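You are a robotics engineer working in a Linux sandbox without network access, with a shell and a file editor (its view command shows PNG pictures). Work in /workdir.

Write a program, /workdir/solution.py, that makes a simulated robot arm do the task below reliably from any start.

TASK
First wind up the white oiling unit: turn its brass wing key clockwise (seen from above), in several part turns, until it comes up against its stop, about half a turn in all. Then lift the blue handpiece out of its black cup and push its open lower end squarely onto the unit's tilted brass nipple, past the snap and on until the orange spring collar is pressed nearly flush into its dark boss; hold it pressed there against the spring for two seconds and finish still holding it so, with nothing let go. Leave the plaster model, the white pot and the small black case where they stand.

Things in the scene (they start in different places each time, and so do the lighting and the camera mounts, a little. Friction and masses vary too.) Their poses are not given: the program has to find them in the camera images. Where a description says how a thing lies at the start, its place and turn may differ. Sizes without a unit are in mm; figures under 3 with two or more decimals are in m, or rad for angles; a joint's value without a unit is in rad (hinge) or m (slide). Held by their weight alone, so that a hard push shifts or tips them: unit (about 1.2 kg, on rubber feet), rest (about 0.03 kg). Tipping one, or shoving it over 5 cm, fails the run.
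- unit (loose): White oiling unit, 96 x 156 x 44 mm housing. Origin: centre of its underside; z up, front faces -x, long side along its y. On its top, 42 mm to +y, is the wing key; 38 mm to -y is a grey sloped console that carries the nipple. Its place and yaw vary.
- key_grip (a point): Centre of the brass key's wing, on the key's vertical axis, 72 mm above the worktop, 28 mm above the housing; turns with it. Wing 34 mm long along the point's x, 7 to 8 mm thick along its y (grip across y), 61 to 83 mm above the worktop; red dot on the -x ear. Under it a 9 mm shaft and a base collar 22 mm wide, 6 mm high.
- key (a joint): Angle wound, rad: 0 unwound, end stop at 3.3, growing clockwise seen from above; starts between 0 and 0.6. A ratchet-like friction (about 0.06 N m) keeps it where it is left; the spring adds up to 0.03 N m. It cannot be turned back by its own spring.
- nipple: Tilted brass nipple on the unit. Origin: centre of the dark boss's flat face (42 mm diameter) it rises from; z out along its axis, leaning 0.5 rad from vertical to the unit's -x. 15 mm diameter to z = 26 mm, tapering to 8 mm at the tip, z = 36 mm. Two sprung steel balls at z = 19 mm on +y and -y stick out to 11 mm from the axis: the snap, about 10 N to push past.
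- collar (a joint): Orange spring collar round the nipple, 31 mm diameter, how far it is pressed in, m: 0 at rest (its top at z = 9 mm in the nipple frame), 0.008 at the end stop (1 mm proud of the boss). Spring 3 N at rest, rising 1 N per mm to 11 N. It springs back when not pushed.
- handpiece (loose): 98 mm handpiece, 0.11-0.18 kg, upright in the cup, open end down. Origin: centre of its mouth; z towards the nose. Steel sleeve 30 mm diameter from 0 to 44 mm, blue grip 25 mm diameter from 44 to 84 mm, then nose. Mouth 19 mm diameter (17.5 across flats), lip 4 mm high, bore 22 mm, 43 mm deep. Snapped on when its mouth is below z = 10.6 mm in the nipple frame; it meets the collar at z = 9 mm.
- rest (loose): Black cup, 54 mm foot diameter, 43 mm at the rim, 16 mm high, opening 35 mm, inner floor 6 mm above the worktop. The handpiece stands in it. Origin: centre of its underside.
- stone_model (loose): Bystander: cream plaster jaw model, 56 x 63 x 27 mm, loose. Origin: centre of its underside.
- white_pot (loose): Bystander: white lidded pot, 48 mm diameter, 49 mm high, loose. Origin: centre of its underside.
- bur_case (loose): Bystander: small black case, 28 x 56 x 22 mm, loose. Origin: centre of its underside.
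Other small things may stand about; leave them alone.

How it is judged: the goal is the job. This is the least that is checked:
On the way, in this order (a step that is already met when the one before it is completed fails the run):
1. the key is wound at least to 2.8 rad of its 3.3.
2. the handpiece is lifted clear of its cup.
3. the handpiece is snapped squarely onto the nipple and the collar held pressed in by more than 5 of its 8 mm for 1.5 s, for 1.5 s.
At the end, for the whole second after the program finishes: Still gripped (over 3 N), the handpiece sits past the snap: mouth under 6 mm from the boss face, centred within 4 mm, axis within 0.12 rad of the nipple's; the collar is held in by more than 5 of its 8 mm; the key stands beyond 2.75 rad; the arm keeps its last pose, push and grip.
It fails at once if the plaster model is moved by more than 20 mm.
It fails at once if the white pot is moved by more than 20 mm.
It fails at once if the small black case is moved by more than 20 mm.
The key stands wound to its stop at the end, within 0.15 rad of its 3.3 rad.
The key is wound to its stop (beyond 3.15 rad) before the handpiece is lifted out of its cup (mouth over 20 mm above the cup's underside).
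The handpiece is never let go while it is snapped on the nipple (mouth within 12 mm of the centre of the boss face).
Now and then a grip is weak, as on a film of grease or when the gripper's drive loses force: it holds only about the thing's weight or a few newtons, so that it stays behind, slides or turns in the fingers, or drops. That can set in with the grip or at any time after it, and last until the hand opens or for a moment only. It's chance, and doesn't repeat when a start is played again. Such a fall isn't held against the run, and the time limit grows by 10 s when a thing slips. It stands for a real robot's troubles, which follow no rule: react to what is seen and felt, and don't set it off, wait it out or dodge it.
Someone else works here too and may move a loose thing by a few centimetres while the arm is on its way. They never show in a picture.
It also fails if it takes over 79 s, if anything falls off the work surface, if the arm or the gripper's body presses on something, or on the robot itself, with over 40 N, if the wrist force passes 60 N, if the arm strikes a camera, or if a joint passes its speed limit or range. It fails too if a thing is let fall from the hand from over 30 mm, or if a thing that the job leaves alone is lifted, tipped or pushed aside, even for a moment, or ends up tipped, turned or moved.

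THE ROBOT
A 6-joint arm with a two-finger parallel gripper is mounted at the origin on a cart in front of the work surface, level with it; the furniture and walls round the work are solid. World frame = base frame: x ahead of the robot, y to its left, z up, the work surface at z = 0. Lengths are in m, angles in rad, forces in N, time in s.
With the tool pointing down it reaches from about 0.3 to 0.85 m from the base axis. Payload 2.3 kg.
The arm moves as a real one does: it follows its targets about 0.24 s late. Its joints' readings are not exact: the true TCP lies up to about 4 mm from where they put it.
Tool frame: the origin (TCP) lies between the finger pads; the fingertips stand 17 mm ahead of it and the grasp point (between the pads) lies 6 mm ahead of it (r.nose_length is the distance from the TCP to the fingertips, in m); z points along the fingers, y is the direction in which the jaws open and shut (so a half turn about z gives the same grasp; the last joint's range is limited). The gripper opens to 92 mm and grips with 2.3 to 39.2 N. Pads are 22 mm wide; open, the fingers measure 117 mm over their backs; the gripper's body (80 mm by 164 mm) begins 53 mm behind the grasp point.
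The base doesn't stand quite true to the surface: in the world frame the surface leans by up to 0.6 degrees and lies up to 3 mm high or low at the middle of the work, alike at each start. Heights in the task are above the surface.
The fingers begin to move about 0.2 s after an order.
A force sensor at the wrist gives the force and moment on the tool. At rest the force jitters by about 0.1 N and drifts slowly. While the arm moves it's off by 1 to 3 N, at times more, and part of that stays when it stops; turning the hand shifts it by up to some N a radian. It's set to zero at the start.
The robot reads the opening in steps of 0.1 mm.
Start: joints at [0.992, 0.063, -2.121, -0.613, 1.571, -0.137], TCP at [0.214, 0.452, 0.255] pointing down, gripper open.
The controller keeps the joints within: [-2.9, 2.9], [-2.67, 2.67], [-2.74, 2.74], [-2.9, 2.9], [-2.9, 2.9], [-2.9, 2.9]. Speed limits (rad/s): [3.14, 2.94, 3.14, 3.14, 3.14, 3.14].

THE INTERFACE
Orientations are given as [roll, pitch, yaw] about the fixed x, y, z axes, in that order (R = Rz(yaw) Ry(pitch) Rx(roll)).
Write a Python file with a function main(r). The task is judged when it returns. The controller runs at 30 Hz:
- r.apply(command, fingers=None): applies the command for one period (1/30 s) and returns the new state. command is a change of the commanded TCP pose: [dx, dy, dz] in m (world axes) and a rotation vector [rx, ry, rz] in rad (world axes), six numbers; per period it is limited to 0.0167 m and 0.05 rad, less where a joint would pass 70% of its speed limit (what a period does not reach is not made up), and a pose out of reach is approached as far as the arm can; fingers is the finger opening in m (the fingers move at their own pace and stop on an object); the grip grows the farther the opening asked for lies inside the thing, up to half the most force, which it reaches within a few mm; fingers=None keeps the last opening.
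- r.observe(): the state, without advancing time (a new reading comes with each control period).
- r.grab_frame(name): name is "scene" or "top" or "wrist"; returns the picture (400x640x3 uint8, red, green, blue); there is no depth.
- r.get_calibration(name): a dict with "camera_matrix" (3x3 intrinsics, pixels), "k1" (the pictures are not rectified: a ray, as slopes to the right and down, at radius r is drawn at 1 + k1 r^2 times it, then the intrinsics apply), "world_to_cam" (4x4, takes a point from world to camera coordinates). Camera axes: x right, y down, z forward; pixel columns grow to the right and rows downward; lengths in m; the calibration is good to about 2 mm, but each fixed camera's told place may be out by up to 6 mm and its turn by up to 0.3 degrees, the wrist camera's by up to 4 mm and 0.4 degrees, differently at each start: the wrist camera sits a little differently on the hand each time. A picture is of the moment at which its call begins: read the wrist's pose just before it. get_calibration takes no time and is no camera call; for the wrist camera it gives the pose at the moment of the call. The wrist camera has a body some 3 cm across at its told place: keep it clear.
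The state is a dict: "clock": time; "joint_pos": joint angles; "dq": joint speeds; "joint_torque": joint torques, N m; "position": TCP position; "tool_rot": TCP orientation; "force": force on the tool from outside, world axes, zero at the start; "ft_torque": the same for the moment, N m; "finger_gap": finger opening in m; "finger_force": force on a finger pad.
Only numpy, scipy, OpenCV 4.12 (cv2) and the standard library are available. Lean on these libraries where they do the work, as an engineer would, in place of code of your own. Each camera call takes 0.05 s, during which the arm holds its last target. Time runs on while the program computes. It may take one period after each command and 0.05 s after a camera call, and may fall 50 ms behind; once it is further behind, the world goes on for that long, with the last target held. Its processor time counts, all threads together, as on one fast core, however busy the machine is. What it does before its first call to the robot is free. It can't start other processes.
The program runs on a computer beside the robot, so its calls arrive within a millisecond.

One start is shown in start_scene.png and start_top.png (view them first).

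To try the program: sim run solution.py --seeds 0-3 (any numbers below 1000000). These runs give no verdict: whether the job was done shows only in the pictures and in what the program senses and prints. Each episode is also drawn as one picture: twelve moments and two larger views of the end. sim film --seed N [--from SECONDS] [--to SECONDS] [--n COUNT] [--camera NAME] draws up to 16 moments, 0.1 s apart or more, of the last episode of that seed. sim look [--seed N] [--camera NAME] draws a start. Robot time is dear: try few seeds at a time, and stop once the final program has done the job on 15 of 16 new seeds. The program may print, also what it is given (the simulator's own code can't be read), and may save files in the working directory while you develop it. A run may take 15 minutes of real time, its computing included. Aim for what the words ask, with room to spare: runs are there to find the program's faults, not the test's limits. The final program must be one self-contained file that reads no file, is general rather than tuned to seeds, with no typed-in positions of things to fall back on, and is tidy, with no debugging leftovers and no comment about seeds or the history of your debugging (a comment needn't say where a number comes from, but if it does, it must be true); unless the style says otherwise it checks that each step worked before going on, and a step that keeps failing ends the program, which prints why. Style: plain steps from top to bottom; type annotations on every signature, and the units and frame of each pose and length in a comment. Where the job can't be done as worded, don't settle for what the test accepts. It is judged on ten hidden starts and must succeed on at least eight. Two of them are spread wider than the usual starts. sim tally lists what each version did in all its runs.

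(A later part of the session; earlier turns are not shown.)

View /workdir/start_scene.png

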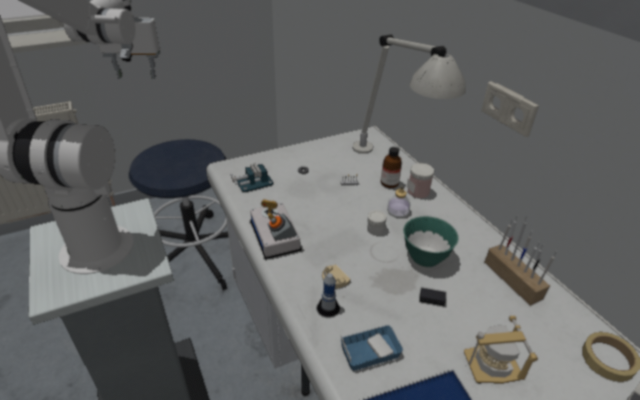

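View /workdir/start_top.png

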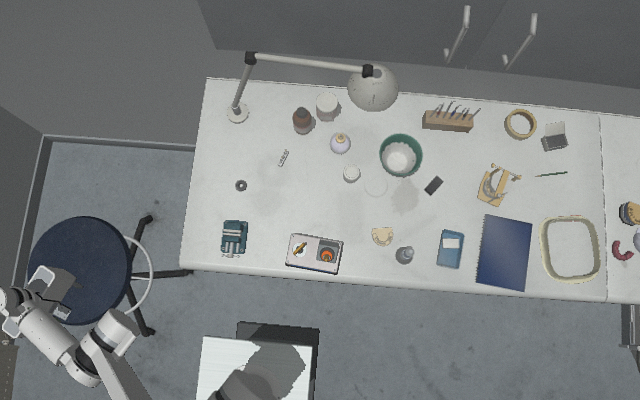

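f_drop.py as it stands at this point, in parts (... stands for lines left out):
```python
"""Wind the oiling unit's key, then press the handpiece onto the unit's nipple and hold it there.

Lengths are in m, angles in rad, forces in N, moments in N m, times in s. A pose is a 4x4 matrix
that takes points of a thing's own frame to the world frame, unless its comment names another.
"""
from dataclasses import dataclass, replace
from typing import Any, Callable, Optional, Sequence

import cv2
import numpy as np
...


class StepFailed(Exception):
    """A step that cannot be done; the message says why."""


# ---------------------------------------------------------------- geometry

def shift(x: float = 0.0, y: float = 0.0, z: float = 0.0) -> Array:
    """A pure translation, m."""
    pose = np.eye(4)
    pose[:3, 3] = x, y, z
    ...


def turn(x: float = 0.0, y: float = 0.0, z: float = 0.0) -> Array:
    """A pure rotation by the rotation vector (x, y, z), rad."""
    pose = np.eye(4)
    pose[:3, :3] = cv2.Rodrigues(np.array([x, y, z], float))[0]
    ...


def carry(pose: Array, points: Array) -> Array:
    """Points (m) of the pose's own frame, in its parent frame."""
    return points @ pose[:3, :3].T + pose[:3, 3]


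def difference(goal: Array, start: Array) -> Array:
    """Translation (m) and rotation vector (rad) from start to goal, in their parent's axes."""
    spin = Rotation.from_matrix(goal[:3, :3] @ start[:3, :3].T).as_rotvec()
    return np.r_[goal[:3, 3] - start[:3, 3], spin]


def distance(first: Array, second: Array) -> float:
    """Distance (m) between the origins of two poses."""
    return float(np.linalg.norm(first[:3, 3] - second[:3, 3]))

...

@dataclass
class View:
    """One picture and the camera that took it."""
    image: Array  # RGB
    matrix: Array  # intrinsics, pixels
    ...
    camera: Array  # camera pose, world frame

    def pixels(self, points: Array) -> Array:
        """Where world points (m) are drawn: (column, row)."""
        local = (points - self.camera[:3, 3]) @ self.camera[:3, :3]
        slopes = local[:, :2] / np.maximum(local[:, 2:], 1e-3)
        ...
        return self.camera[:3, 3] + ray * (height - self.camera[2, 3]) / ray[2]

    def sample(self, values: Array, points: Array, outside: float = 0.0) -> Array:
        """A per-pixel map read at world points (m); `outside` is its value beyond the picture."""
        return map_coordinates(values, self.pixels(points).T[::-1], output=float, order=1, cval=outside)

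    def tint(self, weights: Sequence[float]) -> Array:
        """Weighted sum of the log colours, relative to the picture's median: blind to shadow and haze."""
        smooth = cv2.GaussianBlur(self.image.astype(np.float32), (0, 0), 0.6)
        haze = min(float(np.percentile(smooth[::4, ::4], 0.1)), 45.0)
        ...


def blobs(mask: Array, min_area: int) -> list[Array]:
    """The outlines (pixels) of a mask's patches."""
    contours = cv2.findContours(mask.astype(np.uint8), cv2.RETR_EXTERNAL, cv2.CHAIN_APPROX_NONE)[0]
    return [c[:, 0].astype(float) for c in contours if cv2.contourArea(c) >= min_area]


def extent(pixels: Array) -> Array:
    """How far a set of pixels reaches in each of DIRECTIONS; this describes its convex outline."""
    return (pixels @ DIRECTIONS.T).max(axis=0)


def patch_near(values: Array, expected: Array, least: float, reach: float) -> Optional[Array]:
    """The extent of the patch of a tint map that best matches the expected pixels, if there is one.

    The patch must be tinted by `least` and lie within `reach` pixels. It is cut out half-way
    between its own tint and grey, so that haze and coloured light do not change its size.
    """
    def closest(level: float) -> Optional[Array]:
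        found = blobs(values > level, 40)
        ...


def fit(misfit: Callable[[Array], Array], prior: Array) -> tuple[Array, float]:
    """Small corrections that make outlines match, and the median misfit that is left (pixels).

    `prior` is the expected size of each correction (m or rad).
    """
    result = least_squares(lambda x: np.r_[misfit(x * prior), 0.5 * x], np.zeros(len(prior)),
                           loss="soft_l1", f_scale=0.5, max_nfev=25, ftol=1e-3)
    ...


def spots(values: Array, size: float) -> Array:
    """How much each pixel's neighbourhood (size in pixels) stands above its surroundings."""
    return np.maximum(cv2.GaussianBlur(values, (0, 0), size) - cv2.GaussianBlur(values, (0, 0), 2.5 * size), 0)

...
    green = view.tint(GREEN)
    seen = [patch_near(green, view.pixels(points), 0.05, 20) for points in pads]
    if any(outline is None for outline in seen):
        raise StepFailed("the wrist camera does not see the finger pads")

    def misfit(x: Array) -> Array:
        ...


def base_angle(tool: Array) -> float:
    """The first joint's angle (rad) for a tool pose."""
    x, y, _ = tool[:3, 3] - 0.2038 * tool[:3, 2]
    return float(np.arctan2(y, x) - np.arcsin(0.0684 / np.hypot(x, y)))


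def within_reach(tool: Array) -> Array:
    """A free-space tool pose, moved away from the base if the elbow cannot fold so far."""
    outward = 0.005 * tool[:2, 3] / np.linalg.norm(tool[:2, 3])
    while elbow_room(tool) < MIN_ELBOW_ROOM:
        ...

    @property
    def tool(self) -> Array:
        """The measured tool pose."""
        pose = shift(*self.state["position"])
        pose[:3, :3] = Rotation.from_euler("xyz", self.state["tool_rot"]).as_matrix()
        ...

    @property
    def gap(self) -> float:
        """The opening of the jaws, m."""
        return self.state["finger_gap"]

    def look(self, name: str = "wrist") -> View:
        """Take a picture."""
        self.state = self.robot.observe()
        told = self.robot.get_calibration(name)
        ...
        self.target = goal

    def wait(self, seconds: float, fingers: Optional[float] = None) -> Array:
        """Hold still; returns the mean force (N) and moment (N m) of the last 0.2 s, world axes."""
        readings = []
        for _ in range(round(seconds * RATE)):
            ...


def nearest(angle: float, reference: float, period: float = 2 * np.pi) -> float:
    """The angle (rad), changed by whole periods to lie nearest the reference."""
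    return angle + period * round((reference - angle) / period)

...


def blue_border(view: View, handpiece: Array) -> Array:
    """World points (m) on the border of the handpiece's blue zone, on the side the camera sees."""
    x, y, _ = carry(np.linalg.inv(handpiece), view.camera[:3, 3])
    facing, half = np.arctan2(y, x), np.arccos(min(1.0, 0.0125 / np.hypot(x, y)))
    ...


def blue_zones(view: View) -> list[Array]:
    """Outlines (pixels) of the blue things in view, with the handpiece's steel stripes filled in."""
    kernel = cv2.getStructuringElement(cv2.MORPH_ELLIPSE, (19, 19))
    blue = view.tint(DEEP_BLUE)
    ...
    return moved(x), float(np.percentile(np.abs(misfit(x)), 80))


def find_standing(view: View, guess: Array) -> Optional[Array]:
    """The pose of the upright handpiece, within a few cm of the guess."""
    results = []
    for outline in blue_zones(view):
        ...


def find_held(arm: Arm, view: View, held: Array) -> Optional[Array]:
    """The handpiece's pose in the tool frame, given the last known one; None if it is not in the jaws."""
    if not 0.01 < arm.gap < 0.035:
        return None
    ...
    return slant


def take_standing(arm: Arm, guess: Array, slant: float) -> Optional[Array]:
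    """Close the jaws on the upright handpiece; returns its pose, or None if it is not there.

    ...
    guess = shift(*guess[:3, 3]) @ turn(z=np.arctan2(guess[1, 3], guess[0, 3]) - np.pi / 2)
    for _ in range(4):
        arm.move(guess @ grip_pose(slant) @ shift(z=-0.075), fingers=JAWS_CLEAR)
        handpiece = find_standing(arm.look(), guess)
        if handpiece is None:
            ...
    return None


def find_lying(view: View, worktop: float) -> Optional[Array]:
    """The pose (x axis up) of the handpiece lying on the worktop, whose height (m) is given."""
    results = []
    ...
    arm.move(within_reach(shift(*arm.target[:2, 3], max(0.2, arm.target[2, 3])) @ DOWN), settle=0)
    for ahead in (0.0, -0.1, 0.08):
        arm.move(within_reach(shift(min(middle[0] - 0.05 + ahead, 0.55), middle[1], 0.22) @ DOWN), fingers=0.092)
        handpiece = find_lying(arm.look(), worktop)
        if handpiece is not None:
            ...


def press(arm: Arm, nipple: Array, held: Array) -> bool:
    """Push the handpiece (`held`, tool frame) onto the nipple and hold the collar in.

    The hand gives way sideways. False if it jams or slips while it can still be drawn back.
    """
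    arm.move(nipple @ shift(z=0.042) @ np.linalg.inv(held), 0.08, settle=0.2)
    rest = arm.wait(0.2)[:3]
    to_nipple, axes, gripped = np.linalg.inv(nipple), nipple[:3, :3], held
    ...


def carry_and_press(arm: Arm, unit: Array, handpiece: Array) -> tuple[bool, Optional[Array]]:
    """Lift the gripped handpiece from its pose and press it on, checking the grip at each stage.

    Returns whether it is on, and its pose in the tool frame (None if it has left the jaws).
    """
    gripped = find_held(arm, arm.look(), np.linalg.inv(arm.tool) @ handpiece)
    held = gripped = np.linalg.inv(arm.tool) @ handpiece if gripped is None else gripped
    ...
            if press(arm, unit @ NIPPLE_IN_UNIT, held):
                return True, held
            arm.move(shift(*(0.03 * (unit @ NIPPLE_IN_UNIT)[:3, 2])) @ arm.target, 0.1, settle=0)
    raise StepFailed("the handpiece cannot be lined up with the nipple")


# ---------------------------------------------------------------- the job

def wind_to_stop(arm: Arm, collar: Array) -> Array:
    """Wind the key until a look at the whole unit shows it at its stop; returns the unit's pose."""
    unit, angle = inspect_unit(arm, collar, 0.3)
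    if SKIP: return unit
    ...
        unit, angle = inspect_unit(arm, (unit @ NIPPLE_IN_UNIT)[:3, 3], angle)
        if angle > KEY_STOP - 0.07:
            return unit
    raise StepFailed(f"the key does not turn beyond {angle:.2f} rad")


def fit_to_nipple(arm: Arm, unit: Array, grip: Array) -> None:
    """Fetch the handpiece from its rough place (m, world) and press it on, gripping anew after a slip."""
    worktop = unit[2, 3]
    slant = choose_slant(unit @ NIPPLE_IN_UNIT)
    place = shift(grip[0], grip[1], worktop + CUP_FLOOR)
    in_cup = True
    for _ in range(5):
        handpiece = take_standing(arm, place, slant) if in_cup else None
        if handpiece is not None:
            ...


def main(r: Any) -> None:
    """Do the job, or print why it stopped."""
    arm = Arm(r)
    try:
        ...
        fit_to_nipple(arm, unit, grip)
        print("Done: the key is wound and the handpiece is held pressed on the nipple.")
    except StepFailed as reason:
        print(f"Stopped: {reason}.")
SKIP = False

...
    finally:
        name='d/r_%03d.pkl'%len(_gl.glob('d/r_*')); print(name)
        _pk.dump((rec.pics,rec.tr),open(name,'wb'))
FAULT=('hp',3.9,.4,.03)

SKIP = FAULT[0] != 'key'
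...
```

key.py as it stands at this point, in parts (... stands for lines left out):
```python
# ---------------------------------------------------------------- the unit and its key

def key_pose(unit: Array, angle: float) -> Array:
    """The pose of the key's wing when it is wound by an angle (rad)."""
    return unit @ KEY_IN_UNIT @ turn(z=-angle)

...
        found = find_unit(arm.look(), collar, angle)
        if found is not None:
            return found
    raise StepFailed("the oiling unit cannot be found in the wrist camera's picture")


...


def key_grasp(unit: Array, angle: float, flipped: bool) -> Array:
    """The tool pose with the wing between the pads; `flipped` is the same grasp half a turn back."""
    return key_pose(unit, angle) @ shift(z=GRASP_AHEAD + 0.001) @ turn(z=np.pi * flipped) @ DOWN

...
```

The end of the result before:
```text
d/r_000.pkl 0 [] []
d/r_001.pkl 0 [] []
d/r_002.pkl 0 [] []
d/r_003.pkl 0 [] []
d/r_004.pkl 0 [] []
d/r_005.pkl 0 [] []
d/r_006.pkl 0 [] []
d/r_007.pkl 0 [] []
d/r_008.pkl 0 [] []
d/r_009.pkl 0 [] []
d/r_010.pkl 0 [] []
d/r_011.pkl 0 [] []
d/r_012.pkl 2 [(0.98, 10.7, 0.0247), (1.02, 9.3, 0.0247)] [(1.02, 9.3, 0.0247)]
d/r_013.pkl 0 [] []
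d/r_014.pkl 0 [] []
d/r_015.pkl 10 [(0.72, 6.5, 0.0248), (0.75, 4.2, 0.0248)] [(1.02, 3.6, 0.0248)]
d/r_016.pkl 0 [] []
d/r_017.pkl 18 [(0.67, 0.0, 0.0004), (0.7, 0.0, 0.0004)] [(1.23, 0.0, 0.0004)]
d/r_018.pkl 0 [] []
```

```bash
cd /workdir; cat > solution.py <<'E'
"""Wind the oiling unit's key, then press the handpiece onto the unit's nipple and hold it there.

The fixed cameras give rough places. Exact poses come from fitting the outlines of the coloured
parts in the wrist camera, which is first calibrated on the finger pads.

Lengths are in m, angles in rad, forces in N, moments in N m, times in s. A pose is a 4x4 matrix
that takes points of a thing's own frame to the world frame, unless its comment names another.
"""
from dataclasses import dataclass, replace
from itertools import product
from typing import Any, Callable, Optional, Sequence

import cv2
import numpy as np
from scipy.ndimage import map_coordinates
from scipy.optimize import least_squares
from scipy.spatial.transform import Rotation

cv2.setNumThreads(1)
Array = np.ndarray
inverse = np.linalg.inv


class StepFailed(Exception):
    """A step that cannot be done; the message says why."""


# ---------------------------------------------------------------- geometry

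def shift(x: float = 0.0, y: float = 0.0, z: float = 0.0) -> Array:
    """A pure translation, m."""
    pose = np.eye(4)
    pose[:3, 3] = x, y, z
    return pose


def turn(x: float = 0.0, y: float = 0.0, z: float = 0.0) -> Array:
    """A pure rotation by the rotation vector (x, y, z), rad."""
    pose = np.eye(4)
    pose[:3, :3] = cv2.Rodrigues(np.array([x, y, z], float))[0]
    return pose


def transform(pose: Array, points: Array) -> Array:
    """Points (m) of the pose's own frame, in its parent frame."""
    return points @ pose[:3, :3].T + pose[:3, 3]


def difference(goal: Array, start: Array) -> Array:
    """Translation (m) and rotation vector (rad) from start to goal, in their parent's axes."""
    spin = Rotation.from_matrix(goal[:3, :3] @ start[:3, :3].T).as_rotvec()
    return np.r_[goal[:3, 3] - start[:3, 3], spin]


def distance(first: Array, second: Array) -> float:
    """Distance (m) between the origins of two poses."""
    return float(np.linalg.norm(first[:3, 3] - second[:3, 3]))


def heading(pose: Array) -> float:
    """Yaw of an upright pose about the world's z, rad."""
    return float(np.arctan2(pose[1, 0], pose[0, 0]))


def nearest(angle: float, reference: float, period: float = 2 * np.pi) -> float:
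    """The angle (rad), changed by whole periods to lie nearest the reference."""
    return angle + period * round((reference - angle) / period)


def rings(*sections: tuple[float, float]) -> Array:
    """Points on circles round the z axis, each circle given as (radius, z), m."""
    angles = np.linspace(0, 2 * np.pi, 32, endpoint=False)
    return np.vstack([np.c_[radius * np.cos(angles), radius * np.sin(angles), np.full(32, z)]
                      for radius, z in sections])


def grid(xs: Sequence[float], ys: Sequence[float], zs: Sequence[float]) -> Array:
    """All points with the given coordinates, m."""
    return np.array(list(product(xs, ys, zs)))


# ---------------------------------------------------------------- the robot and the things

RATE = 30  # control periods per s
DOWN = turn(x=np.pi)  # the tool pointing down, its camera on the world's +x side
GRASP_AHEAD = 0.006  # m, the grasp point along the tool's z
SHOULDER_HEIGHT = 0.277  # m, world z of the second joint
SIDE_OFFSET = 0.0684  # m, from the base axis to the plane in which the wrist moves
WRIST_LINK, HAND_LENGTH = 0.211, 0.2038  # m, fourth joint to sixth joint's axis; fifth joint to TCP
FOLDED, STRETCHED = 0.155, 0.67  # m, usable range of the distance from the shoulder to the fourth joint
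PAD_SHAPE = grid((-0.0095, 0.0095), (0.0007, 0.0028), (-0.0056, 0.017))  # m, tool frame: +y pad, jaws shut
HAND_SHAPE = np.vstack([  # m, tool frame: points on the half-open fingers, the body and the camera
    grid((-0.012, 0.012), (-0.038, -0.025, 0.025, 0.038), (0.017, 0.0)),
    grid((-0.015, 0.015), (-0.06, -0.03, 0.03, 0.06), (-0.03,)),
    grid(np.linspace(-0.04, 0.04, 5), np.linspace(-0.082, 0.082, 9), (-0.047, -0.07, -0.1)),
    grid((0.055, 0.09), (-0.015, 0.025), (-0.12,))])

KEY_IN_UNIT = shift(0, 0.042, 0.072)  # unit frame: the wing's centre, key unwound
NIPPLE_IN_UNIT = shift(-0.005, -0.038, 0.0735) @ turn(y=-0.5)  # unit frame
UNIT_BOXES = np.array([[[-0.048, -0.078, 0], [0.048, 0.078, 0.044]],  # m, unit frame: corners of housing,
                       [[-0.036, -0.066, 0], [0.028, -0.010, 0.107]],  # console with nipple,
                       [[-0.022, 0.020, 0], [0.022, 0.064, 0.083]]])  # and key
# Points whose convex hull is the collar with the nipple (m, nipple frame), and the wing (m, key frame).
NIPPLE_SHAPE = rings((0.0152, 0), (0.0152, 0.009), (0.0075, 0.026), (0.004, 0.036))
WING_SHAPE = np.vstack([transform(shift(x=ear) @ turn(x=np.pi / 2), rings((0.0108, -0.0035), (0.0108, 0.0035)))
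                        for ear in (-0.0108, 0.0108)] + [rings((0.0045, -0.022))])
KEY_STOP = 3.3  # rad
WOUND = KEY_STOP - 0.07  # rad, the least measured angle that counts as at the stop
KEY_OPENING = 0.03  # m, jaws round the wing

CUP_FLOOR = 0.006  # m above the worktop
BLUE_MIDDLE = 0.06  # m, handpiece frame z
GRIP_HEIGHT = 0.061  # m, handpiece frame z: the fingertips end just over the sleeve's shoulder
HANDPIECE_OPENING = 0.06  # m, jaws round the standing handpiece
CARRY_HEIGHT = 0.105  # m, lift before the handpiece is carried
HOLD_TIME = 2.5  # s


# ---------------------------------------------------------------- pictures

WARM, GREEN, ORANGE = (1, 0, -1), (-0.5, 1, -0.5), (1, -1, 0)  # weights of log red, green, blue
BLUE, DEEP_BLUE = (-0.5, -0.5, 1), (0, -1, 1)
DIRECTIONS = np.array([[np.cos(a), np.sin(a)] for a in np.linspace(0, 2 * np.pi, 24, endpoint=False)])


@dataclass
class View:
    """One picture and the camera that took it."""
    image: Array  # RGB
    matrix: Array  # intrinsics, pixels
    k1: float
    camera: Array  # camera pose, world frame

    def pixels(self, points: Array) -> Array:
        """Where world points (m) are drawn: (column, row)."""
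        local = (points - self.camera[:3, 3]) @ self.camera[:3, :3]
        slopes = local[:, :2] / np.maximum(local[:, 2:], 1e-3)
        slopes = slopes * (1 + self.k1 * np.sum(slopes ** 2, axis=1, keepdims=True))
        return slopes @ self.matrix[:2, :2].T + self.matrix[:2, 2]

    def points_at(self, pixels: Array, height: float) -> Array:
        """The world points (m) at a given world z (m) that are drawn at the pixels."""
        slopes = cv2.undistortPoints(pixels.reshape(-1, 1, 2), self.matrix, np.array([self.k1, 0, 0, 0]))[:, 0]
        rays = np.c_[slopes, np.ones(len(slopes))] @ self.camera[:3, :3].T
        return self.camera[:3, 3] + rays * (height - self.camera[2, 3]) / rays[:, 2:]

    def sample(self, values: Array, points: Array, outside: float = 0.0) -> Array:
        """A per-pixel map read at world points (m); `outside` is its value beyond the picture."""
        return map_coordinates(values, self.pixels(points).T[::-1], output=float, order=1, cval=outside)

    def tint(self, weights: Sequence[float]) -> Array:
        """Weighted sum of the log colours, relative to the picture's median: blind to shadow and haze."""
        smooth = cv2.GaussianBlur(self.image.astype(np.float32), (0, 0), 0.6)
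        haze = min(float(np.percentile(smooth[::4, ::4], 0.1)), 45.0)
        values = cv2.transform(cv2.log(np.maximum(smooth - haze, 0) + 14), np.array([weights], np.float32))
        return values - np.median(values[::8, ::8])


def blobs(mask: Array, min_area: int) -> list[Array]:
    """The outlines (pixels) of a mask's patches."""
    contours = cv2.findContours(mask.astype(np.uint8), cv2.RETR_EXTERNAL, cv2.CHAIN_APPROX_NONE)[0]
    return [c[:, 0].astype(float) for c in contours if cv2.contourArea(c) >= min_area]


def filled(outlines: Sequence[Array], shape: Sequence[int]) -> Array:
    """A mask of the given shape that is 1 inside the outlines (pixels)."""
    return cv2.fillPoly(np.zeros(shape[:2], np.uint8), [outline.astype(np.int32) for outline in outlines], 1)


def extent(pixels: Array) -> Array:
    """How far a set of pixels reaches in each of DIRECTIONS; this describes its convex outline."""
    return (pixels @ DIRECTIONS.T).max(axis=0)


def patch_near(values: Array, expected: Array, least: float, reach: float) -> Optional[Array]:
    """The extent of the patch of a tint map that best matches the expected pixels, if there is one.

    The patch must be tinted by `least` and lie within `reach` pixels. It is cut out half-way
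    between its own tint and grey, so that the light does not change its size.
    """
    def closest(level: float) -> Optional[Array]:
        found = blobs(values > level, 40)
        misses = [np.abs(extent(blob) - extent(expected)).mean() for blob in found]
        return found[int(np.argmin(misses))] if found and min(misses) < reach else None

    outline = closest(least)
    if outline is None:
        return None
    inside = (filled([outline], values.shape) > 0) & (values > least)
    outline = closest(0.5 * np.percentile(values[inside], 25))
    return None if outline is None else extent(outline) + 0.3


def fit(misfit: Callable[[Array], Array], doubt: Sequence[float]) -> tuple[Array, float]:
    """Small corrections that make outlines match, and the median misfit that is left (pixels).

    `doubt` is the expected size of each correction (m or rad).
    """
    result = least_squares(lambda x: np.r_[misfit(x * doubt), 0.5 * x], np.zeros(len(doubt)),
                           loss="soft_l1", f_scale=0.5, max_nfev=25, ftol=1e-3)
    return result.x * doubt, float(np.median(np.abs(result.fun[:-len(doubt)])))


def spots(values: Array, size: float) -> Array:
    """How much each pixel's neighbourhood (size in pixels) stands above its surroundings."""
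    return np.maximum(cv2.GaussianBlur(values, (0, 0), size) - cv2.GaussianBlur(values, (0, 0), 2.5 * size), 0)


# ---------------------------------------------------------------- moving the arm

def base_angle(tool: Array) -> float:
    """The first joint's angle (rad) for a tool pose."""
    x, y, _ = tool[:3, 3] - HAND_LENGTH * tool[:3, 2]
    return float(np.arctan2(y, x) - np.arcsin(SIDE_OFFSET / np.hypot(x, y)))


def elbow_span(tool: Array) -> float:
    """Distance (m) from the shoulder to the fourth joint for a tool pose."""
    axis = tool[:3, 2]
    wrist = tool[:3, 3] - HAND_LENGTH * axis
    outward = turn(z=base_angle(tool))[:3, 0]
    tilt = np.arctan2(axis @ outward, -axis[2])
    return float(np.hypot(wrist @ outward - WRIST_LINK * np.cos(tilt),
                          wrist[2] - WRIST_LINK * np.sin(tilt) - SHOULDER_HEIGHT))


def within_reach(tool: Array) -> Array:
    """A free-space tool pose, moved away from the base if the elbow cannot fold so far."""
    outward = 0.005 * tool[:2, 3] / np.linalg.norm(tool[:2, 3])
    while elbow_span(tool) < FOLDED:
        tool = shift(*outward) @ tool
    return tool


def path(start: Array, goal: Array, speed: float) -> list[Array]:
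    """Tool poses, one per period, from start to goal at up to `speed` (m/s).

    The path curves round the base, and the hand turns the way its last joint can.
    """
    def coordinates(tool: Array) -> Array:
        x, y, z = tool[:3, 3]
        yaw, pitch, roll = Rotation.from_matrix((tool @ DOWN)[:3, :3]).as_euler("ZYX")
        return np.array([np.hypot(x, y), np.arctan2(y, x), z, nearest(yaw, base_angle(tool)), pitch, roll])

    first, last = coordinates(start), coordinates(goal)
    change = last - first
    length = np.linalg.norm(change[:3] * [1, max(first[0], last[0]), 1])
    cruise = max(length / speed, np.linalg.norm(change[3:]) / 1.35, 0.1)  # s
    ramp = np.hanning(round(RATE * min(0.5, 0.25 + cruise)) + 2)[1:-1]
    rates = np.convolve(np.ones(int(np.ceil(cruise * RATE))), ramp)
    poses = []
    for radius, azimuth, z, *angles in first + np.outer(np.cumsum(rates) / rates.sum(), change):
        pose = shift(radius * np.cos(azimuth), radius * np.sin(azimuth), z)
        pose[:3, :3] = Rotation.from_euler("ZYX", angles).as_matrix()
        poses.append(pose @ DOWN)
    return poses


class Arm:
    """The robot, driven by tool poses in the world frame."""

    def __init__(self, robot: Any) -> None:
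        self.robot = robot
        self.state = robot.observe()
        self.target = self.tool  # the commanded tool pose
        self.home = self.tool  # the tool pose at the start, out of the fixed cameras' way
        self.camera_fix = np.eye(4)  # the wrist camera's true pose in its told frame

    @property
    def tool(self) -> Array:
        """The measured tool pose."""
        pose = shift(*self.state["position"])
        pose[:3, :3] = Rotation.from_euler("xyz", self.state["tool_rot"]).as_matrix()
        return pose

    @property
    def gap(self) -> float:
        """The opening of the jaws, m."""
        return self.state["finger_gap"]

    def look(self, name: str = "wrist") -> View:
        """Take a picture."""
        self.state = self.robot.observe()
        told = self.robot.get_calibration(name)
        camera = inverse(told["world_to_cam"])
        if name == "wrist":
            camera = camera @ self.camera_fix
        return View(self.robot.grab_frame(name), told["camera_matrix"], told["k1"], camera)

    def step(self, goal: Array, fingers: Optional[float] = None) -> None:
        """Command a nearby tool pose, and perhaps an opening (m), for one period."""
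        self.state = self.robot.apply(difference(goal, self.target), fingers)
        self.target = goal

    def wait(self, seconds: float, fingers: Optional[float] = None) -> Array:
        """Hold still; returns the mean force (N) and moment (N m) of the last 0.2 s, world axes."""
        readings = []
        for _ in range(round(seconds * RATE)):
            self.step(self.target, fingers)
            readings.append(np.r_[self.state["force"], self.state["ft_torque"]])
        return np.mean(readings[-6:], axis=0)

    def move(self, goal: Array, speed: float = 0.25, fingers: Optional[float] = None,
             settle: float = 0.45) -> None:
        """Move through free space at up to `speed` (m/s) and let the arm catch up for `settle` s."""
        for pose in path(self.target, goal, speed) + [goal] * round(settle * RATE):
            self.step(pose, fingers)
            if np.linalg.norm(self.state["force"]) > 25:
                for retreat in path(self.target, shift(z=0.01) @ self.tool, 0.4):
                    self.step(retreat)
                raise StepFailed("the hand ran into something")


# ---------------------------------------------------------------- getting one's bearings

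def calibrate_wrist_camera(arm: Arm) -> None:
    """Correct the wrist camera's told pose from where it sees the two green finger pads."""
    view = arm.look()
    pads = [transform(arm.tool, (PAD_SHAPE + [0, arm.gap / 2, 0]) * [1, side, 1]) for side in (-1, 1)]
    green = view.tint(GREEN)
    seen = [patch_near(green, view.pixels(pad), 0.05, 20) for pad in pads]
    if any(patch is None for patch in seen):
        raise StepFailed("the wrist camera does not see the finger pads")

    def misfit(x: Array) -> Array:
        moved = replace(view, camera=view.camera @ shift(*x[:3]) @ turn(z=x[3]))
        return np.concatenate([extent(moved.pixels(pad)) - patch for pad, patch in zip(pads, seen)])

    x, error = fit(misfit, (0.003, 0.003, 0.003, 0.003))
    if error > 1.5:
        raise StepFailed("the finger pads do not look as they should in the wrist camera")
    arm.camera_fix = shift(*x[:3]) @ turn(z=x[3])


def survey(arm: Arm) -> tuple[Array, Array]:
    """Rough world positions (m) of the orange collar and of the standing handpiece's blue grip.

    Each is the place within the arm's reach on which the two fixed cameras agree best.
    """
    top, scene = arm.look("top"), arm.look("scene")
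    x, y = np.mgrid[0.25:0.8:0.005, -0.7:0.5:0.005].reshape(2, -1)
    ground = np.c_[x, y, np.zeros_like(x)][np.hypot(x, y) < 0.85]
    collars, grips, cups = (ground + [0, 0, z] for z in (0.08, 0.064, 0.02))
    orange = [view.sample(spots(view.image @ np.float32([1, -1.5, 0.5]), 3), collars) for view in (top, scene)]
    dark = [view.sample(spots(-view.image.mean(axis=2, dtype=np.float32), 6), cups) for view in (top, scene)]
    blue = scene.sample(spots(scene.tint(BLUE), 3), grips)
    return collars[np.argmax(orange[0] * orange[1])], grips[np.argmax(blue * dark[0] * dark[1])]


# ---------------------------------------------------------------- seeing the unit

def key_pose(unit: Array, angle: float) -> Array:
    """The pose of the key's wing when it is wound by an angle (rad)."""
    return unit @ KEY_IN_UNIT @ turn(z=-angle)


def fit_unit(view: View, warm: Array, unit: Array, angle: float) -> tuple[float, Array, float]:
    """The misfit (pixels), unit pose and key angle (rad) that match the warm tints, from a guess."""
    def parts(x: Array) -> list[Array]:
        moved = unit @ shift(*x[:3]) @ turn(z=x[3])
        return [view.pixels(transform(moved @ NIPPLE_IN_UNIT, NIPPLE_SHAPE)),
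                view.pixels(transform(key_pose(moved, angle + x[4]), WING_SHAPE))]

    seen = [patch_near(warm, part, 0.4, 15) for part in parts(np.zeros(5))]
    if any(patch is None for patch in seen):
        return np.inf, unit, angle
    x, error = fit(lambda x: np.concatenate([extent(part) - patch for part, patch in zip(parts(x), seen)]),
                   (0.01, 0.01, 0.005, 0.1, 0.2))
    return error, unit @ shift(*x[:3]) @ turn(z=x[3]), angle + x[4]


def find_unit(view: View, collar: Array, angle: float) -> Optional[tuple[Array, float]]:
    """The unit's pose and key angle (rad), given the collar's rough place (m, world) and a rough angle."""
    orange = [view.points_at(blob, 0.08).mean(axis=0) for blob in blobs(view.tint(ORANGE) > 0.45, 150)]
    orange = [place for place in orange if np.linalg.norm(place - collar) < 0.09]
    warm = view.tint(WARM)
    wings = [view.points_at(blob, 0.075)[:, :2] for blob in blobs(warm > 0.4, 100)]
    results = []
    for place, wing in product(orange, wings):
        centre = wing.mean(axis=0)
        dx, dy = centre - place[:2]
        if abs(np.hypot(dx, dy) - 0.081) < 0.012:
            yaw = np.arctan2(-dx, dy) + 0.1  # the collar lies a little in front of the unit's long axis
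            along = np.linalg.svd(wing - centre, full_matrices=False)[2][0]
            results.append(fit_unit(view, warm, shift(*centre) @ turn(z=yaw) @ shift(y=-KEY_IN_UNIT[1, 3]),
                                    nearest(yaw - np.arctan2(along[1], along[0]), angle, np.pi)))
    error, unit, angle = min(results, key=lambda result: result[0], default=(np.inf, None, angle))
    return (unit, angle) if error < 1.0 else None


def inspect_unit(arm: Arm, collar: Array, angle: float) -> tuple[Array, float]:
    """Hover over the collar's rough place (m, world) and measure the unit's pose and key angle (rad)."""
    for back, height in ((0.045, 0.16), (0.08, 0.19), (0.02, 0.19)):  # m, world x and z
        arm.move(within_reach(shift(min(collar[0] - back, 0.6), collar[1] + 0.035, height) @ DOWN), 0.35, 0.092)
        found = find_unit(arm.look(), collar, angle)
        if found is not None:
            return found
    raise StepFailed("the oiling unit cannot be found in the wrist camera's picture")


def find_key(view: View, unit: Array, angle: float) -> Optional[tuple[Array, float]]:
    """The unit's pose and key angle (rad), updated from the wing alone; None if it is not in its place."""
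    def wing(x: Array) -> Array:
        return view.pixels(transform(key_pose(shift(*x[:3]) @ unit, angle + x[3]), WING_SHAPE))

    seen = patch_near(view.tint(WARM), wing(np.zeros(4)), 0.4, 25)
    if seen is None:
        return None
    x, error = fit(lambda x: extent(wing(x)) - seen, (0.005, 0.005, 0.0005, 0.3))
    if error > 1.0 or np.linalg.norm(x[:2]) > 0.008:
        return None
    return shift(*x[:3]) @ unit, angle + x[3]


# ---------------------------------------------------------------- winding the key

def key_grasp(unit: Array, angle: float, flipped: bool) -> Array:
    """The tool pose with the wing between the pads; `flipped` is the same grasp half a turn back."""
    return key_pose(unit, angle) @ shift(z=GRASP_AHEAD + 0.001) @ turn(z=np.pi * flipped) @ DOWN


def part_turn(arm: Arm, sweep: float, to_stop: bool) -> float:
    """Grip the wing, turn it clockwise by `sweep` (rad) and let go; returns the hand's turn (rad).

    With `to_stop` the turn ends slowly and goes on until the stop is felt. It ends early if
    the wing forces the jaws apart.
    """
    rest = arm.wait(0.2, 0.0)
    arm.wait(0.45)
    start, thickness = arm.tool, arm.gap
    if 0.005 < thickness < 0.012:
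        poses = path(arm.target, arm.target @ turn(z=sweep - 0.12 * to_stop), 0.1)
        extras = np.arange(0.008, 0.36, 0.008) if to_stop else np.zeros(6)  # rad
        for pose in poses + [poses[-1] @ turn(z=extra) for extra in extras]:
            arm.step(pose)
            if arm.state["ft_torque"][2] - rest[5] > 0.22 or arm.gap > thickness + 0.002:
                break
    arm.wait(0.55, KEY_OPENING)
    return -float(difference(arm.tool, start)[5])


def wind(arm: Arm, unit: Array, angle: float) -> tuple[Array, float]:
    """Wind the key in part turns, measuring it after each; returns the unit's pose and the angle (rad).

    Ends above the key, when it is at its stop or the wing is not where it was expected.
    """
    above = shift(z=0.035)  # m, world: lifts the fingertips clear of the wing
    flipped: Optional[bool] = None
    for _ in range(6):
        turns = max(1, int(np.ceil((KEY_STOP - angle) / 1.2)))
        last_joint = base_angle(key_grasp(unit, angle, False)) - heading(unit) + angle
        flip = bool(last_joint + (KEY_STOP - angle) / turns > 2.2)
        if flip != flipped:
            if flipped is not None:
                arm.move(above @ arm.target, settle=0)
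            flipped = flip
            arm.move(above @ key_grasp(unit, angle, flipped), fingers=KEY_OPENING)
            found = find_key(arm.look(), unit, angle)
            if found is None:
                return unit, angle
            unit, angle = found
        arm.move(key_grasp(unit, angle, flipped), 0.1, settle=0.3)
        angle += part_turn(arm, (KEY_STOP - angle) / turns, turns == 1)
        found = find_key(arm.look(), unit, angle)
        if found is None:
            break
        unit, angle = found
        if angle > WOUND:
            break
    arm.move(above @ arm.target, settle=0)
    return unit, angle


def wind_to_stop(arm: Arm, collar: Array) -> Array:
    """Wind the key until a look at the whole unit shows it at its stop; returns the unit's pose."""
    unit, angle = inspect_unit(arm, collar, 0.3)
    for _ in range(3):
        unit, angle = wind(arm, unit, angle)
        unit, angle = inspect_unit(arm, (unit @ NIPPLE_IN_UNIT)[:3, 3], angle)
        if angle > WOUND:
            return unit
    raise StepFailed(f"the key does not turn beyond {angle:.2f} rad")


# ---------------------------------------------------------------- seeing the handpiece

def blue_border(view: View, handpiece: Array) -> Array:
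    """World points (m) on the border of the handpiece's blue zone, on the side the camera sees."""
    x, y, _ = transform(inverse(handpiece), view.camera[:3, 3])
    facing, half = np.arctan2(y, x), np.arccos(min(1.0, 0.0125 / np.hypot(x, y)))
    # (radius m, angle rad, z m) in the handpiece's frame: the sleeve's ring, the grip's top, its sides.
    ends = [(radius, facing + half * share, z) for radius, z in ((0.015, 0.0334), (0.0121, 0.0832))
            for share in np.linspace(-0.65, 0.65, 9)]
    sides = [(radius, facing + half * side, z) for side in (-1, 1)
             for radius, z in np.linspace((0.0122, 0.055), (0.0119, 0.078), 7)]
    radius, angle, z = np.array(ends + sides).T
    return transform(handpiece, np.c_[radius * np.cos(angle), radius * np.sin(angle), z])


def blue_zones(view: View) -> list[Array]:
    """Outlines (pixels) of the blue things in view, with the handpiece's steel stripes filled in."""
    blue = view.tint(DEEP_BLUE)
    strongest = cv2.dilate(cv2.blur(blue, (7, 7)), np.ones((71, 71), np.uint8))
    mask = filled(blobs(blue > np.maximum(0.5 * strongest, 0.14), 12), blue.shape)
    kernel = cv2.getStructuringElement(cv2.MORPH_ELLIPSE, (19, 19))
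    return blobs(cv2.morphologyEx(mask, cv2.MORPH_CLOSE, kernel), 200)


def fit_handpiece(view: View, outline: Array, guess: Array, doubt: Sequence[float]) -> tuple[float, Array]:
    """The misfit (pixels) and the handpiece pose that matches the outline of a blue zone.

    `doubt` is that of the guess, at the grip: along its own x, y, z (m) and about its x, y (rad).
    """
    inside = filled([outline], view.image.shape)
    depth = cv2.distanceTransform(inside, cv2.DIST_L2, 5) - cv2.distanceTransform(1 - inside, cv2.DIST_L2, 5)
    depth -= 0.5 * np.sign(depth)

    def moved(x: Array) -> Array:
        return guess @ shift(x[0], x[1], x[2] + GRIP_HEIGHT) @ turn(x[3], x[4]) @ shift(z=-GRIP_HEIGHT)

    def misfit(x: Array) -> Array:
        return view.sample(depth, blue_border(view, moved(x)), outside=50)

    x, _ = fit(misfit, doubt)
    return float(np.percentile(np.abs(misfit(x)), 80)), moved(x)


def best_handpiece(results: Sequence[tuple[float, Array]]) -> Optional[Array]:
    """The pose with the least misfit, if that is small enough to be the handpiece."""
    error, pose = min(results, key=lambda result: result[0], default=(np.inf, None))
    return pose if error < 1.5 else None


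def find_standing(view: View, guess: Array) -> Optional[Array]:
    """The pose of the upright handpiece, within a few cm of the guess."""
    height = guess[2, 3] + BLUE_MIDDLE
    expected = view.points_at(view.pixels(blue_border(view, guess)), height).mean(axis=0)
    results = []
    for outline in blue_zones(view):
        offset = view.points_at(outline, height).mean(axis=0) - expected
        if np.linalg.norm(offset) < 0.1:
            results.append(fit_handpiece(view, outline, shift(*offset) @ guess, (0.01, 0.01, 0.001, 0.003, 0.003)))
    return best_handpiece(results)


def find_lying(view: View, worktop: float) -> Optional[Array]:
    """The pose (x axis up) of the handpiece lying on the worktop, whose world z (m) is given."""
    blue = view.tint(DEEP_BLUE)
    marks = np.array([[0.015, 0, 0.0405], [0.0125, 0, 0.074]])  # m, handpiece frame: a steel stripe, plain blue
    results = []
    for outline in blue_zones(view):
        points = view.points_at(outline, worktop + 0.02)[:, :2]
        centre, size, _ = cv2.minAreaRect(points.astype(np.float32))
        if not (0.018 < min(size) < 0.045 and 0.04 < max(size) < 0.075):
            continue
        along = np.linalg.svd(points - points.mean(axis=0), full_matrices=False)[2][0]
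        for yaw in np.arctan2(along[1], along[0]) + np.array([0, np.pi]):
            guess = shift(*centre, worktop + 0.015) @ turn(z=yaw) @ turn(y=-np.pi / 2) @ shift(z=-BLUE_MIDDLE)
            error, pose = fit_handpiece(view, outline, guess, (0.001, 0.01, 0.01, 0.2, 0.02))
            stripe, plain = view.sample(blue, transform(pose, marks))
            if stripe < 0.5 * plain:
                results.append((error, pose))
    return best_handpiece(results)


def find_held(arm: Arm, view: View, held: Array) -> Optional[Array]:
    """The handpiece's pose in the tool frame, given the last known one; None if it is not in the jaws."""
    if not 0.01 < arm.gap < 0.035:
        return None
    results = []
    for slide, outline in product((0.0, -0.012, -0.024, 0.012), blue_zones(view)):
        guess = arm.tool @ held @ shift(z=slide)
        if np.linalg.norm(view.pixels(blue_border(view, guess)).mean(axis=0) - outline.mean(axis=0)) < 80:
            results.append(fit_handpiece(view, outline, guess, (0.001, 0.001, 0.005, 0.01, 0.05)))
            if results[-1][0] < 0.8:
                break
    pose = best_handpiece(results)
    return None if pose is None else inverse(arm.tool) @ pose


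def slipped(arm: Arm, held: Array, gripped: Array) -> bool:
    """Whether the grip is slack or the handpiece has moved since it was gripped (poses in the tool frame)."""
    change = difference(held @ shift(z=GRIP_HEIGHT), gripped @ shift(z=GRIP_HEIGHT))
    return bool(arm.state["finger_force"] < 10 or np.linalg.norm(change[:3]) > 0.004
                or np.linalg.norm(change[3:]) > 0.12)


# ---------------------------------------------------------------- taking the handpiece

def grip_pose(slant: float) -> Array:
    """The tool pose in the handpiece's frame, leaning by `slant` (rad) to the handpiece's +x.

    A slanted grip keeps the hand near upright at the tilted nipple, where the elbow has little
    room to fold, and shows the camera the handpiece from the side.
    """
    return shift(z=GRIP_HEIGHT) @ turn(y=slant) @ DOWN @ shift(z=-GRASP_AHEAD)


def reaches_nipple(unit: Array, slant: float) -> bool:
    """Whether the arm can push the handpiece on when it is gripped at this slant (rad)."""
    return all(FOLDED < elbow_span(unit @ NIPPLE_IN_UNIT @ shift(z=z) @ grip_pose(slant)) < STRETCHED
               for z in (0, 0.03, 0.06))


def clears_unit(tool: Array, unit: Array) -> bool:
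    """Whether the hand, at a tool pose, keeps 4 mm off the unit."""
    points = transform(inverse(unit) @ tool, HAND_SHAPE)
    return not any(np.all((points > low - 0.004) & (points < high + 0.004), axis=1).any() for low, high in UNIT_BOXES)


def take_standing(arm: Arm, unit: Array, place: Array) -> Optional[Array]:
    """Close the jaws on the upright handpiece near a world point (m); returns its pose, or None.

    The hand leans sideways as seen from the base: that needs no extra reach, and no room behind the cup.
    """
    slant = next((slant for slant in (0.5, 0.6, 0.7, 0.8) if reaches_nipple(unit, slant)), None)
    if slant is None:
        raise StepFailed("the nipple is out of the arm's reach")
    guess = shift(place[0], place[1], unit[2, 3] + CUP_FLOOR) @ turn(z=np.arctan2(place[1], place[0]) - np.pi / 2)
    for _ in range(4):
        arm.move(guess @ grip_pose(slant) @ shift(z=-0.075), fingers=HANDPIECE_OPENING)
        handpiece = find_standing(arm.look(), guess)
        if handpiece is None:
            return None
        miss, guess = distance(handpiece, guess), handpiece
        if miss > 0.012:
            continue
        arm.move(guess @ grip_pose(slant), 0.12)
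        handpiece = find_standing(arm.look(), guess)
        if handpiece is not None and distance(handpiece, guess) < 0.008:
            arm.move(handpiece @ grip_pose(slant) @ inverse(arm.tool) @ arm.target, 0.05, settle=0.1)
            arm.wait(0.65, 0.0)
            return handpiece
    return None


def lying_grasp(unit: Array, handpiece: Array) -> Array:
    """A tool pose that grips the lying handpiece, clear of the worktop and the unit."""
    for slant in (1.2, 1.35, 1.5, 1.65):
        tool = shift(z=0.003) @ handpiece @ grip_pose(slant)
        last_joint = nearest(base_angle(tool) - heading(tool), 0)
        if (clears_unit(tool, unit) and FOLDED < elbow_span(tool) < STRETCHED and abs(last_joint) < 2.75
                and reaches_nipple(unit, slant)):
            return tool
    raise StepFailed("the handpiece fell where the hand cannot grip it in a way that reaches the nipple")


def take_lying(arm: Arm, unit: Array, place: Array) -> Optional[Array]:
    """Close the jaws on the handpiece fallen between a world point (m) and the unit; returns its pose, or None."""
    x, y, _ = (place + unit[:3, 3]) / 2
    arm.move(shift(z=max(0.0, 0.18 - arm.target[2, 3])) @ arm.target, settle=0)
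    for back in (0.05, 0.15, -0.03):  # m, world x
        arm.move(within_reach(shift(min(x - back, 0.55), y, 0.22) @ DOWN), fingers=0.092)
        handpiece = find_lying(arm.look(), unit[2, 3])
        if handpiece is not None:
            break
    for _ in range(4):
        if handpiece is None:
            return None
        arm.move(within_reach(shift(z=0.115) @ lying_grasp(unit, handpiece)), fingers=0.05)
        before, handpiece = handpiece, find_lying(arm.look(), unit[2, 3])
        if handpiece is not None and distance(handpiece, before) < 0.008:
            grasp = lying_grasp(unit, handpiece)
            arm.move(shift(z=0.03) @ grasp, 0.15, settle=0)
            arm.move(grasp, 0.05)
            arm.wait(0.65, 0.0)
            return handpiece
    return None


def put_back(arm: Arm, origin: Array, held: Array) -> None:
    """Set the handpiece (`held`, tool frame) down at the pose it was taken from, and let go."""
    mouth = arm.tool @ held
    if np.linalg.norm(mouth[:2, 3] - origin[:2, 3]) > 0.03:
        arm.move(shift(z=CARRY_HEIGHT) @ origin @ inverse(held), settle=0.2)
        mouth = shift(z=CARRY_HEIGHT) @ origin
    if mouth[2, 3] > origin[2, 3] + 0.018:
        arm.move(shift(z=0.016) @ origin @ inverse(held), 0.15, settle=0.2)
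    rest = arm.wait(0.2)
    while (arm.target @ held)[2, 3] > origin[2, 3] - 0.001 and arm.state["force"][2] < rest[2] + 3:
        arm.step(shift(z=-0.012 / RATE) @ arm.target)
    arm.wait(0.6, 0.05)


# ---------------------------------------------------------------- pressing it on

def press(arm: Arm, nipple: Array, held: Array) -> bool:
    """Push the handpiece (`held`, tool frame) onto the nipple and hold the collar in.

    The hand gives way sideways. Returns False, drawn back, if the handpiece jams or slips
    before the snap; past the snap it is never let go.
    """
    arm.move(nipple @ shift(z=0.055) @ inverse(held), 0.15, settle=0)
    arm.move(nipple @ shift(z=0.042) @ inverse(held), 0.08, settle=0.25)
    rest = arm.wait(0.2)[:3]
    to_nipple, axes, gripped = inverse(nipple), nipple[:3, :3], held
    force = np.zeros(3)  # N on the hand, nipple frame
    seated_since = None  # s
    for period in range(1, 18 * RATE):
        if period % 20 == 0:
            seen = find_held(arm, arm.look(), held)
            held = held if seen is None else seen
        force += 0.5 * (axes.T @ (arm.state["force"] - rest) - force)
        mouth = to_nipple @ arm.tool @ held  # nipple frame
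        height, commanded = mouth[2, 3], (to_nipple @ arm.target @ held)[2, 3]
        if height > 0.027 and (force[2] > 6 or slipped(arm, held, gripped)):
            arm.move(shift(*(axes[:, 2] * (0.06 - commanded))) @ arm.target, 0.1, settle=0)
            return False
        if commanded < -0.012:
            break

        if commanded > 0.006:  # m/s down the nipple and over the snap
            advance = np.clip(0.001 * (22 - force[2]), -0.002, 0.011)
        else:  # m/s against the spring, to rest with 12.5 to 20 N on the collar's stiff end stop
            advance = np.clip(0.0007 * (np.clip(force[2], 12.5, 20) - force[2]), -0.001, 0.005)
        sideways = np.clip(0.0006 * (force[:2] - np.clip(force[:2], -1.5, 1.5)), -0.003, 0.003)
        arm.step(shift(*(axes @ np.append(sideways, -advance) / RATE)) @ arm.target)

        square = np.linalg.norm(mouth[:2, 3]) < 0.005 and mouth[2, 2] > np.cos(0.1)
        if not (square and height < 0.0055 and force[2] > 10.5 and arm.state["finger_force"] > 3):
            seated_since = None
        elif seated_since is None:
            seated_since = arm.state["clock"]
        elif arm.state["clock"] > seated_since + HOLD_TIME:
            return True
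    raise StepFailed("the handpiece is not seated squarely on the collar in a firm grip")


def carry_and_press(arm: Arm, unit: Array, handpiece: Array) -> tuple[bool, Optional[Array]]:
    """Lift the gripped handpiece from its pose and press it on, checking the grip at each stage.

    Returns whether it is on, and its pose in the tool frame (None if it has left the jaws).
    """
    gripped = held = inverse(arm.tool) @ handpiece
    for rise in (0.014, CARRY_HEIGHT - 0.014):
        arm.move(shift(z=rise) @ arm.target, 0.15, settle=0.3)
        held = find_held(arm, arm.look(), held)
        if held is None or slipped(arm, held, gripped):
            return False, held

    for aside in (0.0, 0.04, -0.04, 0.0):  # m, tool y
        nipple = unit @ NIPPLE_IN_UNIT
        hover = nipple @ inverse(held)  # turned as for the push, and placed to see the nipple beyond the mouth
        hover[:3, 3] = nipple[:3, 3] - hover[:3, :3] @ [held[0, 3] + 0.042, aside, 0.125]
        arm.move(within_reach(hover))
        view = arm.look()
        held = find_held(arm, view, held)
        if held is None or slipped(arm, held, gripped):
            return False, held
        found = find_unit(view, nipple[:3, 3], KEY_STOP)
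        if found is not None:
            unit = found[0]
            if press(arm, unit @ NIPPLE_IN_UNIT, held):
                return True, held
    raise StepFailed("the handpiece cannot be lined up with the nipple")


def fit_to_nipple(arm: Arm, unit: Array, place: Array) -> None:
    """Fetch the handpiece from its rough place (m, world) and press it on, gripping anew after a slip."""
    standing = True
    for _ in range(6):
        handpiece = take_standing(arm, unit, place) if standing else take_lying(arm, unit, place)
        if handpiece is None:
            print("The handpiece is not where it was expected; searching for it.")
            if not standing:
                arm.move(arm.home, 0.35)
                place = survey(arm)[1]
            standing = not standing
            continue
        place = handpiece[:3, 3]
        done, held = carry_and_press(arm, unit, handpiece)
        if done:
            return
        print("The handpiece slipped; taking it again.")
        if held is not None:
            put_back(arm, handpiece, held)
        else:
            standing = standing and bool(np.linalg.norm(arm.tool[:2, 3] - place[:2]) < 0.03)
            arm.wait(0.5, HANDPIECE_OPENING)
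    raise StepFailed("the handpiece cannot be found and kept in a firm grip")


# ---------------------------------------------------------------- the job

def main(r: Any) -> None:
    """Do the job, or print why it stopped."""
    arm = Arm(r)
    try:
        calibrate_wrist_camera(arm)
        collar, grip = survey(arm)
        unit = wind_to_stop(arm, collar)
        print("The key is wound to its stop.")
        fit_to_nipple(arm, unit, grip)
        print("The handpiece is held pressed on the nipple.")
    except StepFailed as reason:
        print(f"Stopped: {reason}.")
E
cat > spy.py <<'E'

def _spy(name,fmt):
    f=globals()[name]
    def g(*a):
        o=f(*a); m=fmt(o,a)
        if m is not None: print(name,m)
        return o
    globals()[name]=g
_r=lambda x:np.round(np.array(x)*1000,1)
_L={}
def _fh(o,a):
    if o is None: return 'None gap %.4f'%a[0].gap
    d=difference(o@shift(z=GRIP_HEIGHT),a[2]@shift(z=GRIP_HEIGHT)); _L['held']=o
    if np.abs(d[:3]).max()>.001 or np.abs(d[3:]).max()>.03 or a[0].state['finger_force']<15: return _r(d),round(a[0].state['finger_force'],1)
def _pr(o,a):
    m=inverse(a[1])@a[0].tool@_L['held']; return o,_r(m[:3,3]).tolist(),np.round(m[:2,2],3).tolist(),np.round(a[0].state['force']@a[1][:3,:3],1).tolist(),round(a[0].state['finger_force'],1)
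_spy('find_unit',lambda o,a:'None' if o is None else (_r(o[0][:3,3]).tolist(),round(heading(o[0]),2),round(float(o[1]),3)))
_spy('find_key',lambda o,a:'None' if o is None else (round(float(o[1]),3) if abs(o[1]-a[2])>.15 else None))
_spy('find_standing',lambda o,a:'None' if o is None else None)
_spy('take_standing',lambda o,a:'None' if o is None else _r(o[:3,3]))
_spy('find_lying',lambda o,a:'None' if o is None else (_r(o[:3,3]),np.round(o[:3,2],2)))
_spy('lying_grasp',lambda o,a:round(float(np.arccos(-o[:3,2]@a[1][:3,2])),2))
_spy('find_held',_fh);_spy('press',_pr)
E
sed -i "s/^SKIP = .*/if FAULT[0]!='key': wind_to_stop=lambda arm,c:inspect_unit(arm,c,.3)[0]/" fault.py
cat > mk.sh <<'E'
(cat solution.py wrap.py spy.py; echo "FAULT=$2"; cat fault.py) > f_$1.py
E
sh mk.sh drop "('hp',3.9,.4,.03)"; sh mk.sh press "('hp',9.2,99,.0249)"; sh mk.sh back "('hp',5,99,.0247)"; sh mk.sh key "('key',.9,99,.0079)"
sim run f_drop.py --seeds 22,23,25;  sim run f_press.py --seeds 24; sim run f_back.py --seeds 21; sim run f_key.py --seeds 26
```

```text
seed 22: ran (17.03 s)
  peaks (forces smoothed over 0.04 s; joint_speed as a share of its limit): {'wrist_N': 1.77, 'joint_speed': 0.37}
  printed:
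    3.2 find_unit ([534.2, -117.6, -1.6], 0.13, 0.29)
    3.2 The key is wound to its stop.
    8.6 take_standing [ 553.2 -322.6    4.4]
    11.9 FAULT on
    13.6 find_held None gap 0.0004
    13.6 The handpiece slipped; taking it again.
    15.7 find_lying (array([ 457. , -262.3,   11.9]), array([-0.2 ,  0.98, -0.02]))
    15.7 Stopped: the handpiece fell where the hand cannot grip it in a way that reaches the nipple.
    15.7 d/r_019.pkl
seed 23: ran (30.22 s, 0.06 s of it while the program computed)
  peaks (forces smoothed over 0.04 s; joint_speed as a share of its limit): {'wrist_N': 13.89, 'joint_speed': 0.3}; upsets: ['unit was moved 27 mm at 1.8 s']
  printed:
    3.0 find_unit ([608.2, 5.0, -2.1], 0.03, 0.502)
    3.0 The key is wound to its stop.
    8.5 take_standing [ 564.9 -363.5    4.1]
    9.2 find_held (array([ 2.9,  0.1,  3.9, -3. , -1.5,  1.6]), 19.6)
    9.2 The handpiece slipped; taking it again.
    14.9 take_standing [ 564.5 -364.4    4. ]
    19.8 find_unit ([607.9, 5.1, -2.3], 0.04, 3.644)
    28.9 press (True, [0.6, 0.2, 2.8], [0.017, -0.0], [-2.4, 0.3, 14.0], 19.6)
    28.9 The handpiece is held pressed on the nipple.
    28.9 d/r_020.pkl
seed 25: ran (51.68 s, 0.1 s of it while the program computed)
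  peaks (forces smoothed over 0.04 s; joint_speed as a share of its limit): {'wrist_N': 1.78, 'joint_speed': 0.37}
  printed:
    3.1 find_unit ([495.9, -94.0, -0.7], -0.32, 0.044)
    3.1 The key is wound to its stop.
    9.5 take_standing [ 512.6 -355.6    5. ]
    12.8 FAULT on
    14.1 find_held None gap 0.0004
    14.1 The handpiece slipped; taking it again.
    16.6 find_lying None
    18.0 find_lying None
    19.8 find_lying None
    19.8 The handpiece is not where it was expected; searching for it.
    27.5 find_standing None
    27.5 take_standing None
    27.5 The handpiece is not where it was expected; searching for it.
    30.5 find_lying None
    31.9 find_lying None
    33.7 find_lying None
    33.7 The handpiece is not where it was expected; searching for it.
    40.9 find_standing None
    40.9 take_standing None
    40.9 The handpiece is not where it was expected; searching for it.
    44.0 find_lying None
    45.4 find_lying None
    47.1 find_lying None
    47.1 The handpiece is not where it was expected; searching for it.
    50.3 Stopped: the handpiece cannot be found and kept in a firm grip.
    50.3 d/r_021.pkl
seed 22 drawn, picture: /workdir/pics/film_51_22.png
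seed 23 drawn, picture: /workdir/pics/film_51_23.png
seed 25 drawn, picture: /workdir/pics/film_51_25.png
3 run
seed 24: ran (25.27 s)
  peaks (forces smoothed over 0.04 s; joint_speed as a share of its limit): {'wrist_N': 13.48, 'joint_speed': 0.38}; upsets: ['unit was moved 35 mm at 2.4 s']
  printed:
    3.5 find_unit ([538.1, -206.0, -2.7], 0.02, 0.363)
    3.5 The key is wound to its stop.
    9.0 take_standing [ 558.  -417.1    4.1]
    13.9 find_unit ([538.0, -205.4, -1.7], 0.02, 3.494)
    17.6 FAULT on
    18.3 find_held (array([ 0.2, -0.1, -0.3, -5.1, -7.6,  2.9]), 2.2)
    19.0 find_held (array([  0.1,   0.1,  -0.7,   7.3, -16.1,  -3.9]), 1.6)
    19.8 find_held (array([-1.4,  0. , -2.4,  3.5,  0.5, -1.9]), 2.2)
    20.5 find_held (array([-0.1, -0. , -0.2, -2.4, -3.1,  1.3]), 3.2)
    21.2 find_held (array([-0. ,  0.1, -0.5,  2.5, -5.9, -1.4]), 4.0)
    21.9 find_held (array([-0.1, -0. , -0. ,  2. ,  0.4, -1. ]), 5.5)
    22.6 find_held (array([ 0. , -0. ,  0. ,  0.3,  0.3, -0.1]), 5.7)
    23.3 find_held (array([-0. , -0. ,  0.1, -1.4,  2.1,  0.8]), 5.8)
    24.0 press (True, [-0.1, 0.1, 2.7], [0.015, -0.003], [-0.9, 1.9, 12.9], 5.8)
    24.0 The handpiece is held pressed on the nipple.
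    24.0 d/r_022.pkl
seed 24 drawn, picture: /workdir/pics/film_52_24.png
1 run
seed 21: ran (40.07 s, 0.07 s of it while the program computed)
  peaks (forces smoothed over 0.04 s; joint_speed as a share of its limit): {'wrist_N': 12.62, 'joint_speed': 0.37}
  printed:
    3.3 find_unit ([543.5, -139.1, -1.4], 0.31, 0.019)
    3.3 The key is wound to its stop.
    8.8 take_standing [ 507.5 -455.     4.2]
    13.1 FAULT on
    14.0 find_held (array([ 0.1,  0. , -0.2,  0.4, -1.7, -0.2]), 5.5)
    14.0 The handpiece slipped; taking it again.
    24.2 take_standing [ 507.7 -454.9    4.4]
    29.4 find_unit ([542.9, -138.5, -2.1], 0.32, 3.17)
    38.7 press (True, [1.1, -0.8, 2.5], [0.004, 0.003], [-1.3, 1.1, 12.4], 19.6)
    38.7 The handpiece is held pressed on the nipple.
    38.7 d/r_023.pkl
seed 21 drawn, picture: /workdir/pics/film_53_21.png
1 run
seed 26: ran (43.28 s)
  peaks (forces smoothed over 0.04 s; joint_speed as a share of its limit): {'wrist_N': 16.67, 'joint_speed': 0.42}
  printed:
    3.3 find_unit ([460.2, -143.8, -1.9], -0.29, 0.254)
    10.1 FAULT on
    22.3 find_unit ([460.2, -143.5, -1.7], -0.28, 3.326)
    22.3 The key is wound to its stop.
    27.9 take_standing [ 433.5 -430.8    4.6]
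    32.7 find_unit ([460.2, -143.0, -1.5], -0.29, 3.325)
    42.0 press (True, [0.7, -0.0, 1.9], [0.005, 0.003], [-2.6, 1.4, 15.8], 19.6)
    42.0 The handpiece is held pressed on the nipple.
    42.0 d/r_024.pkl
seed 26 drawn, picture: /workdir/pics/film_54_26.png
1 run
```

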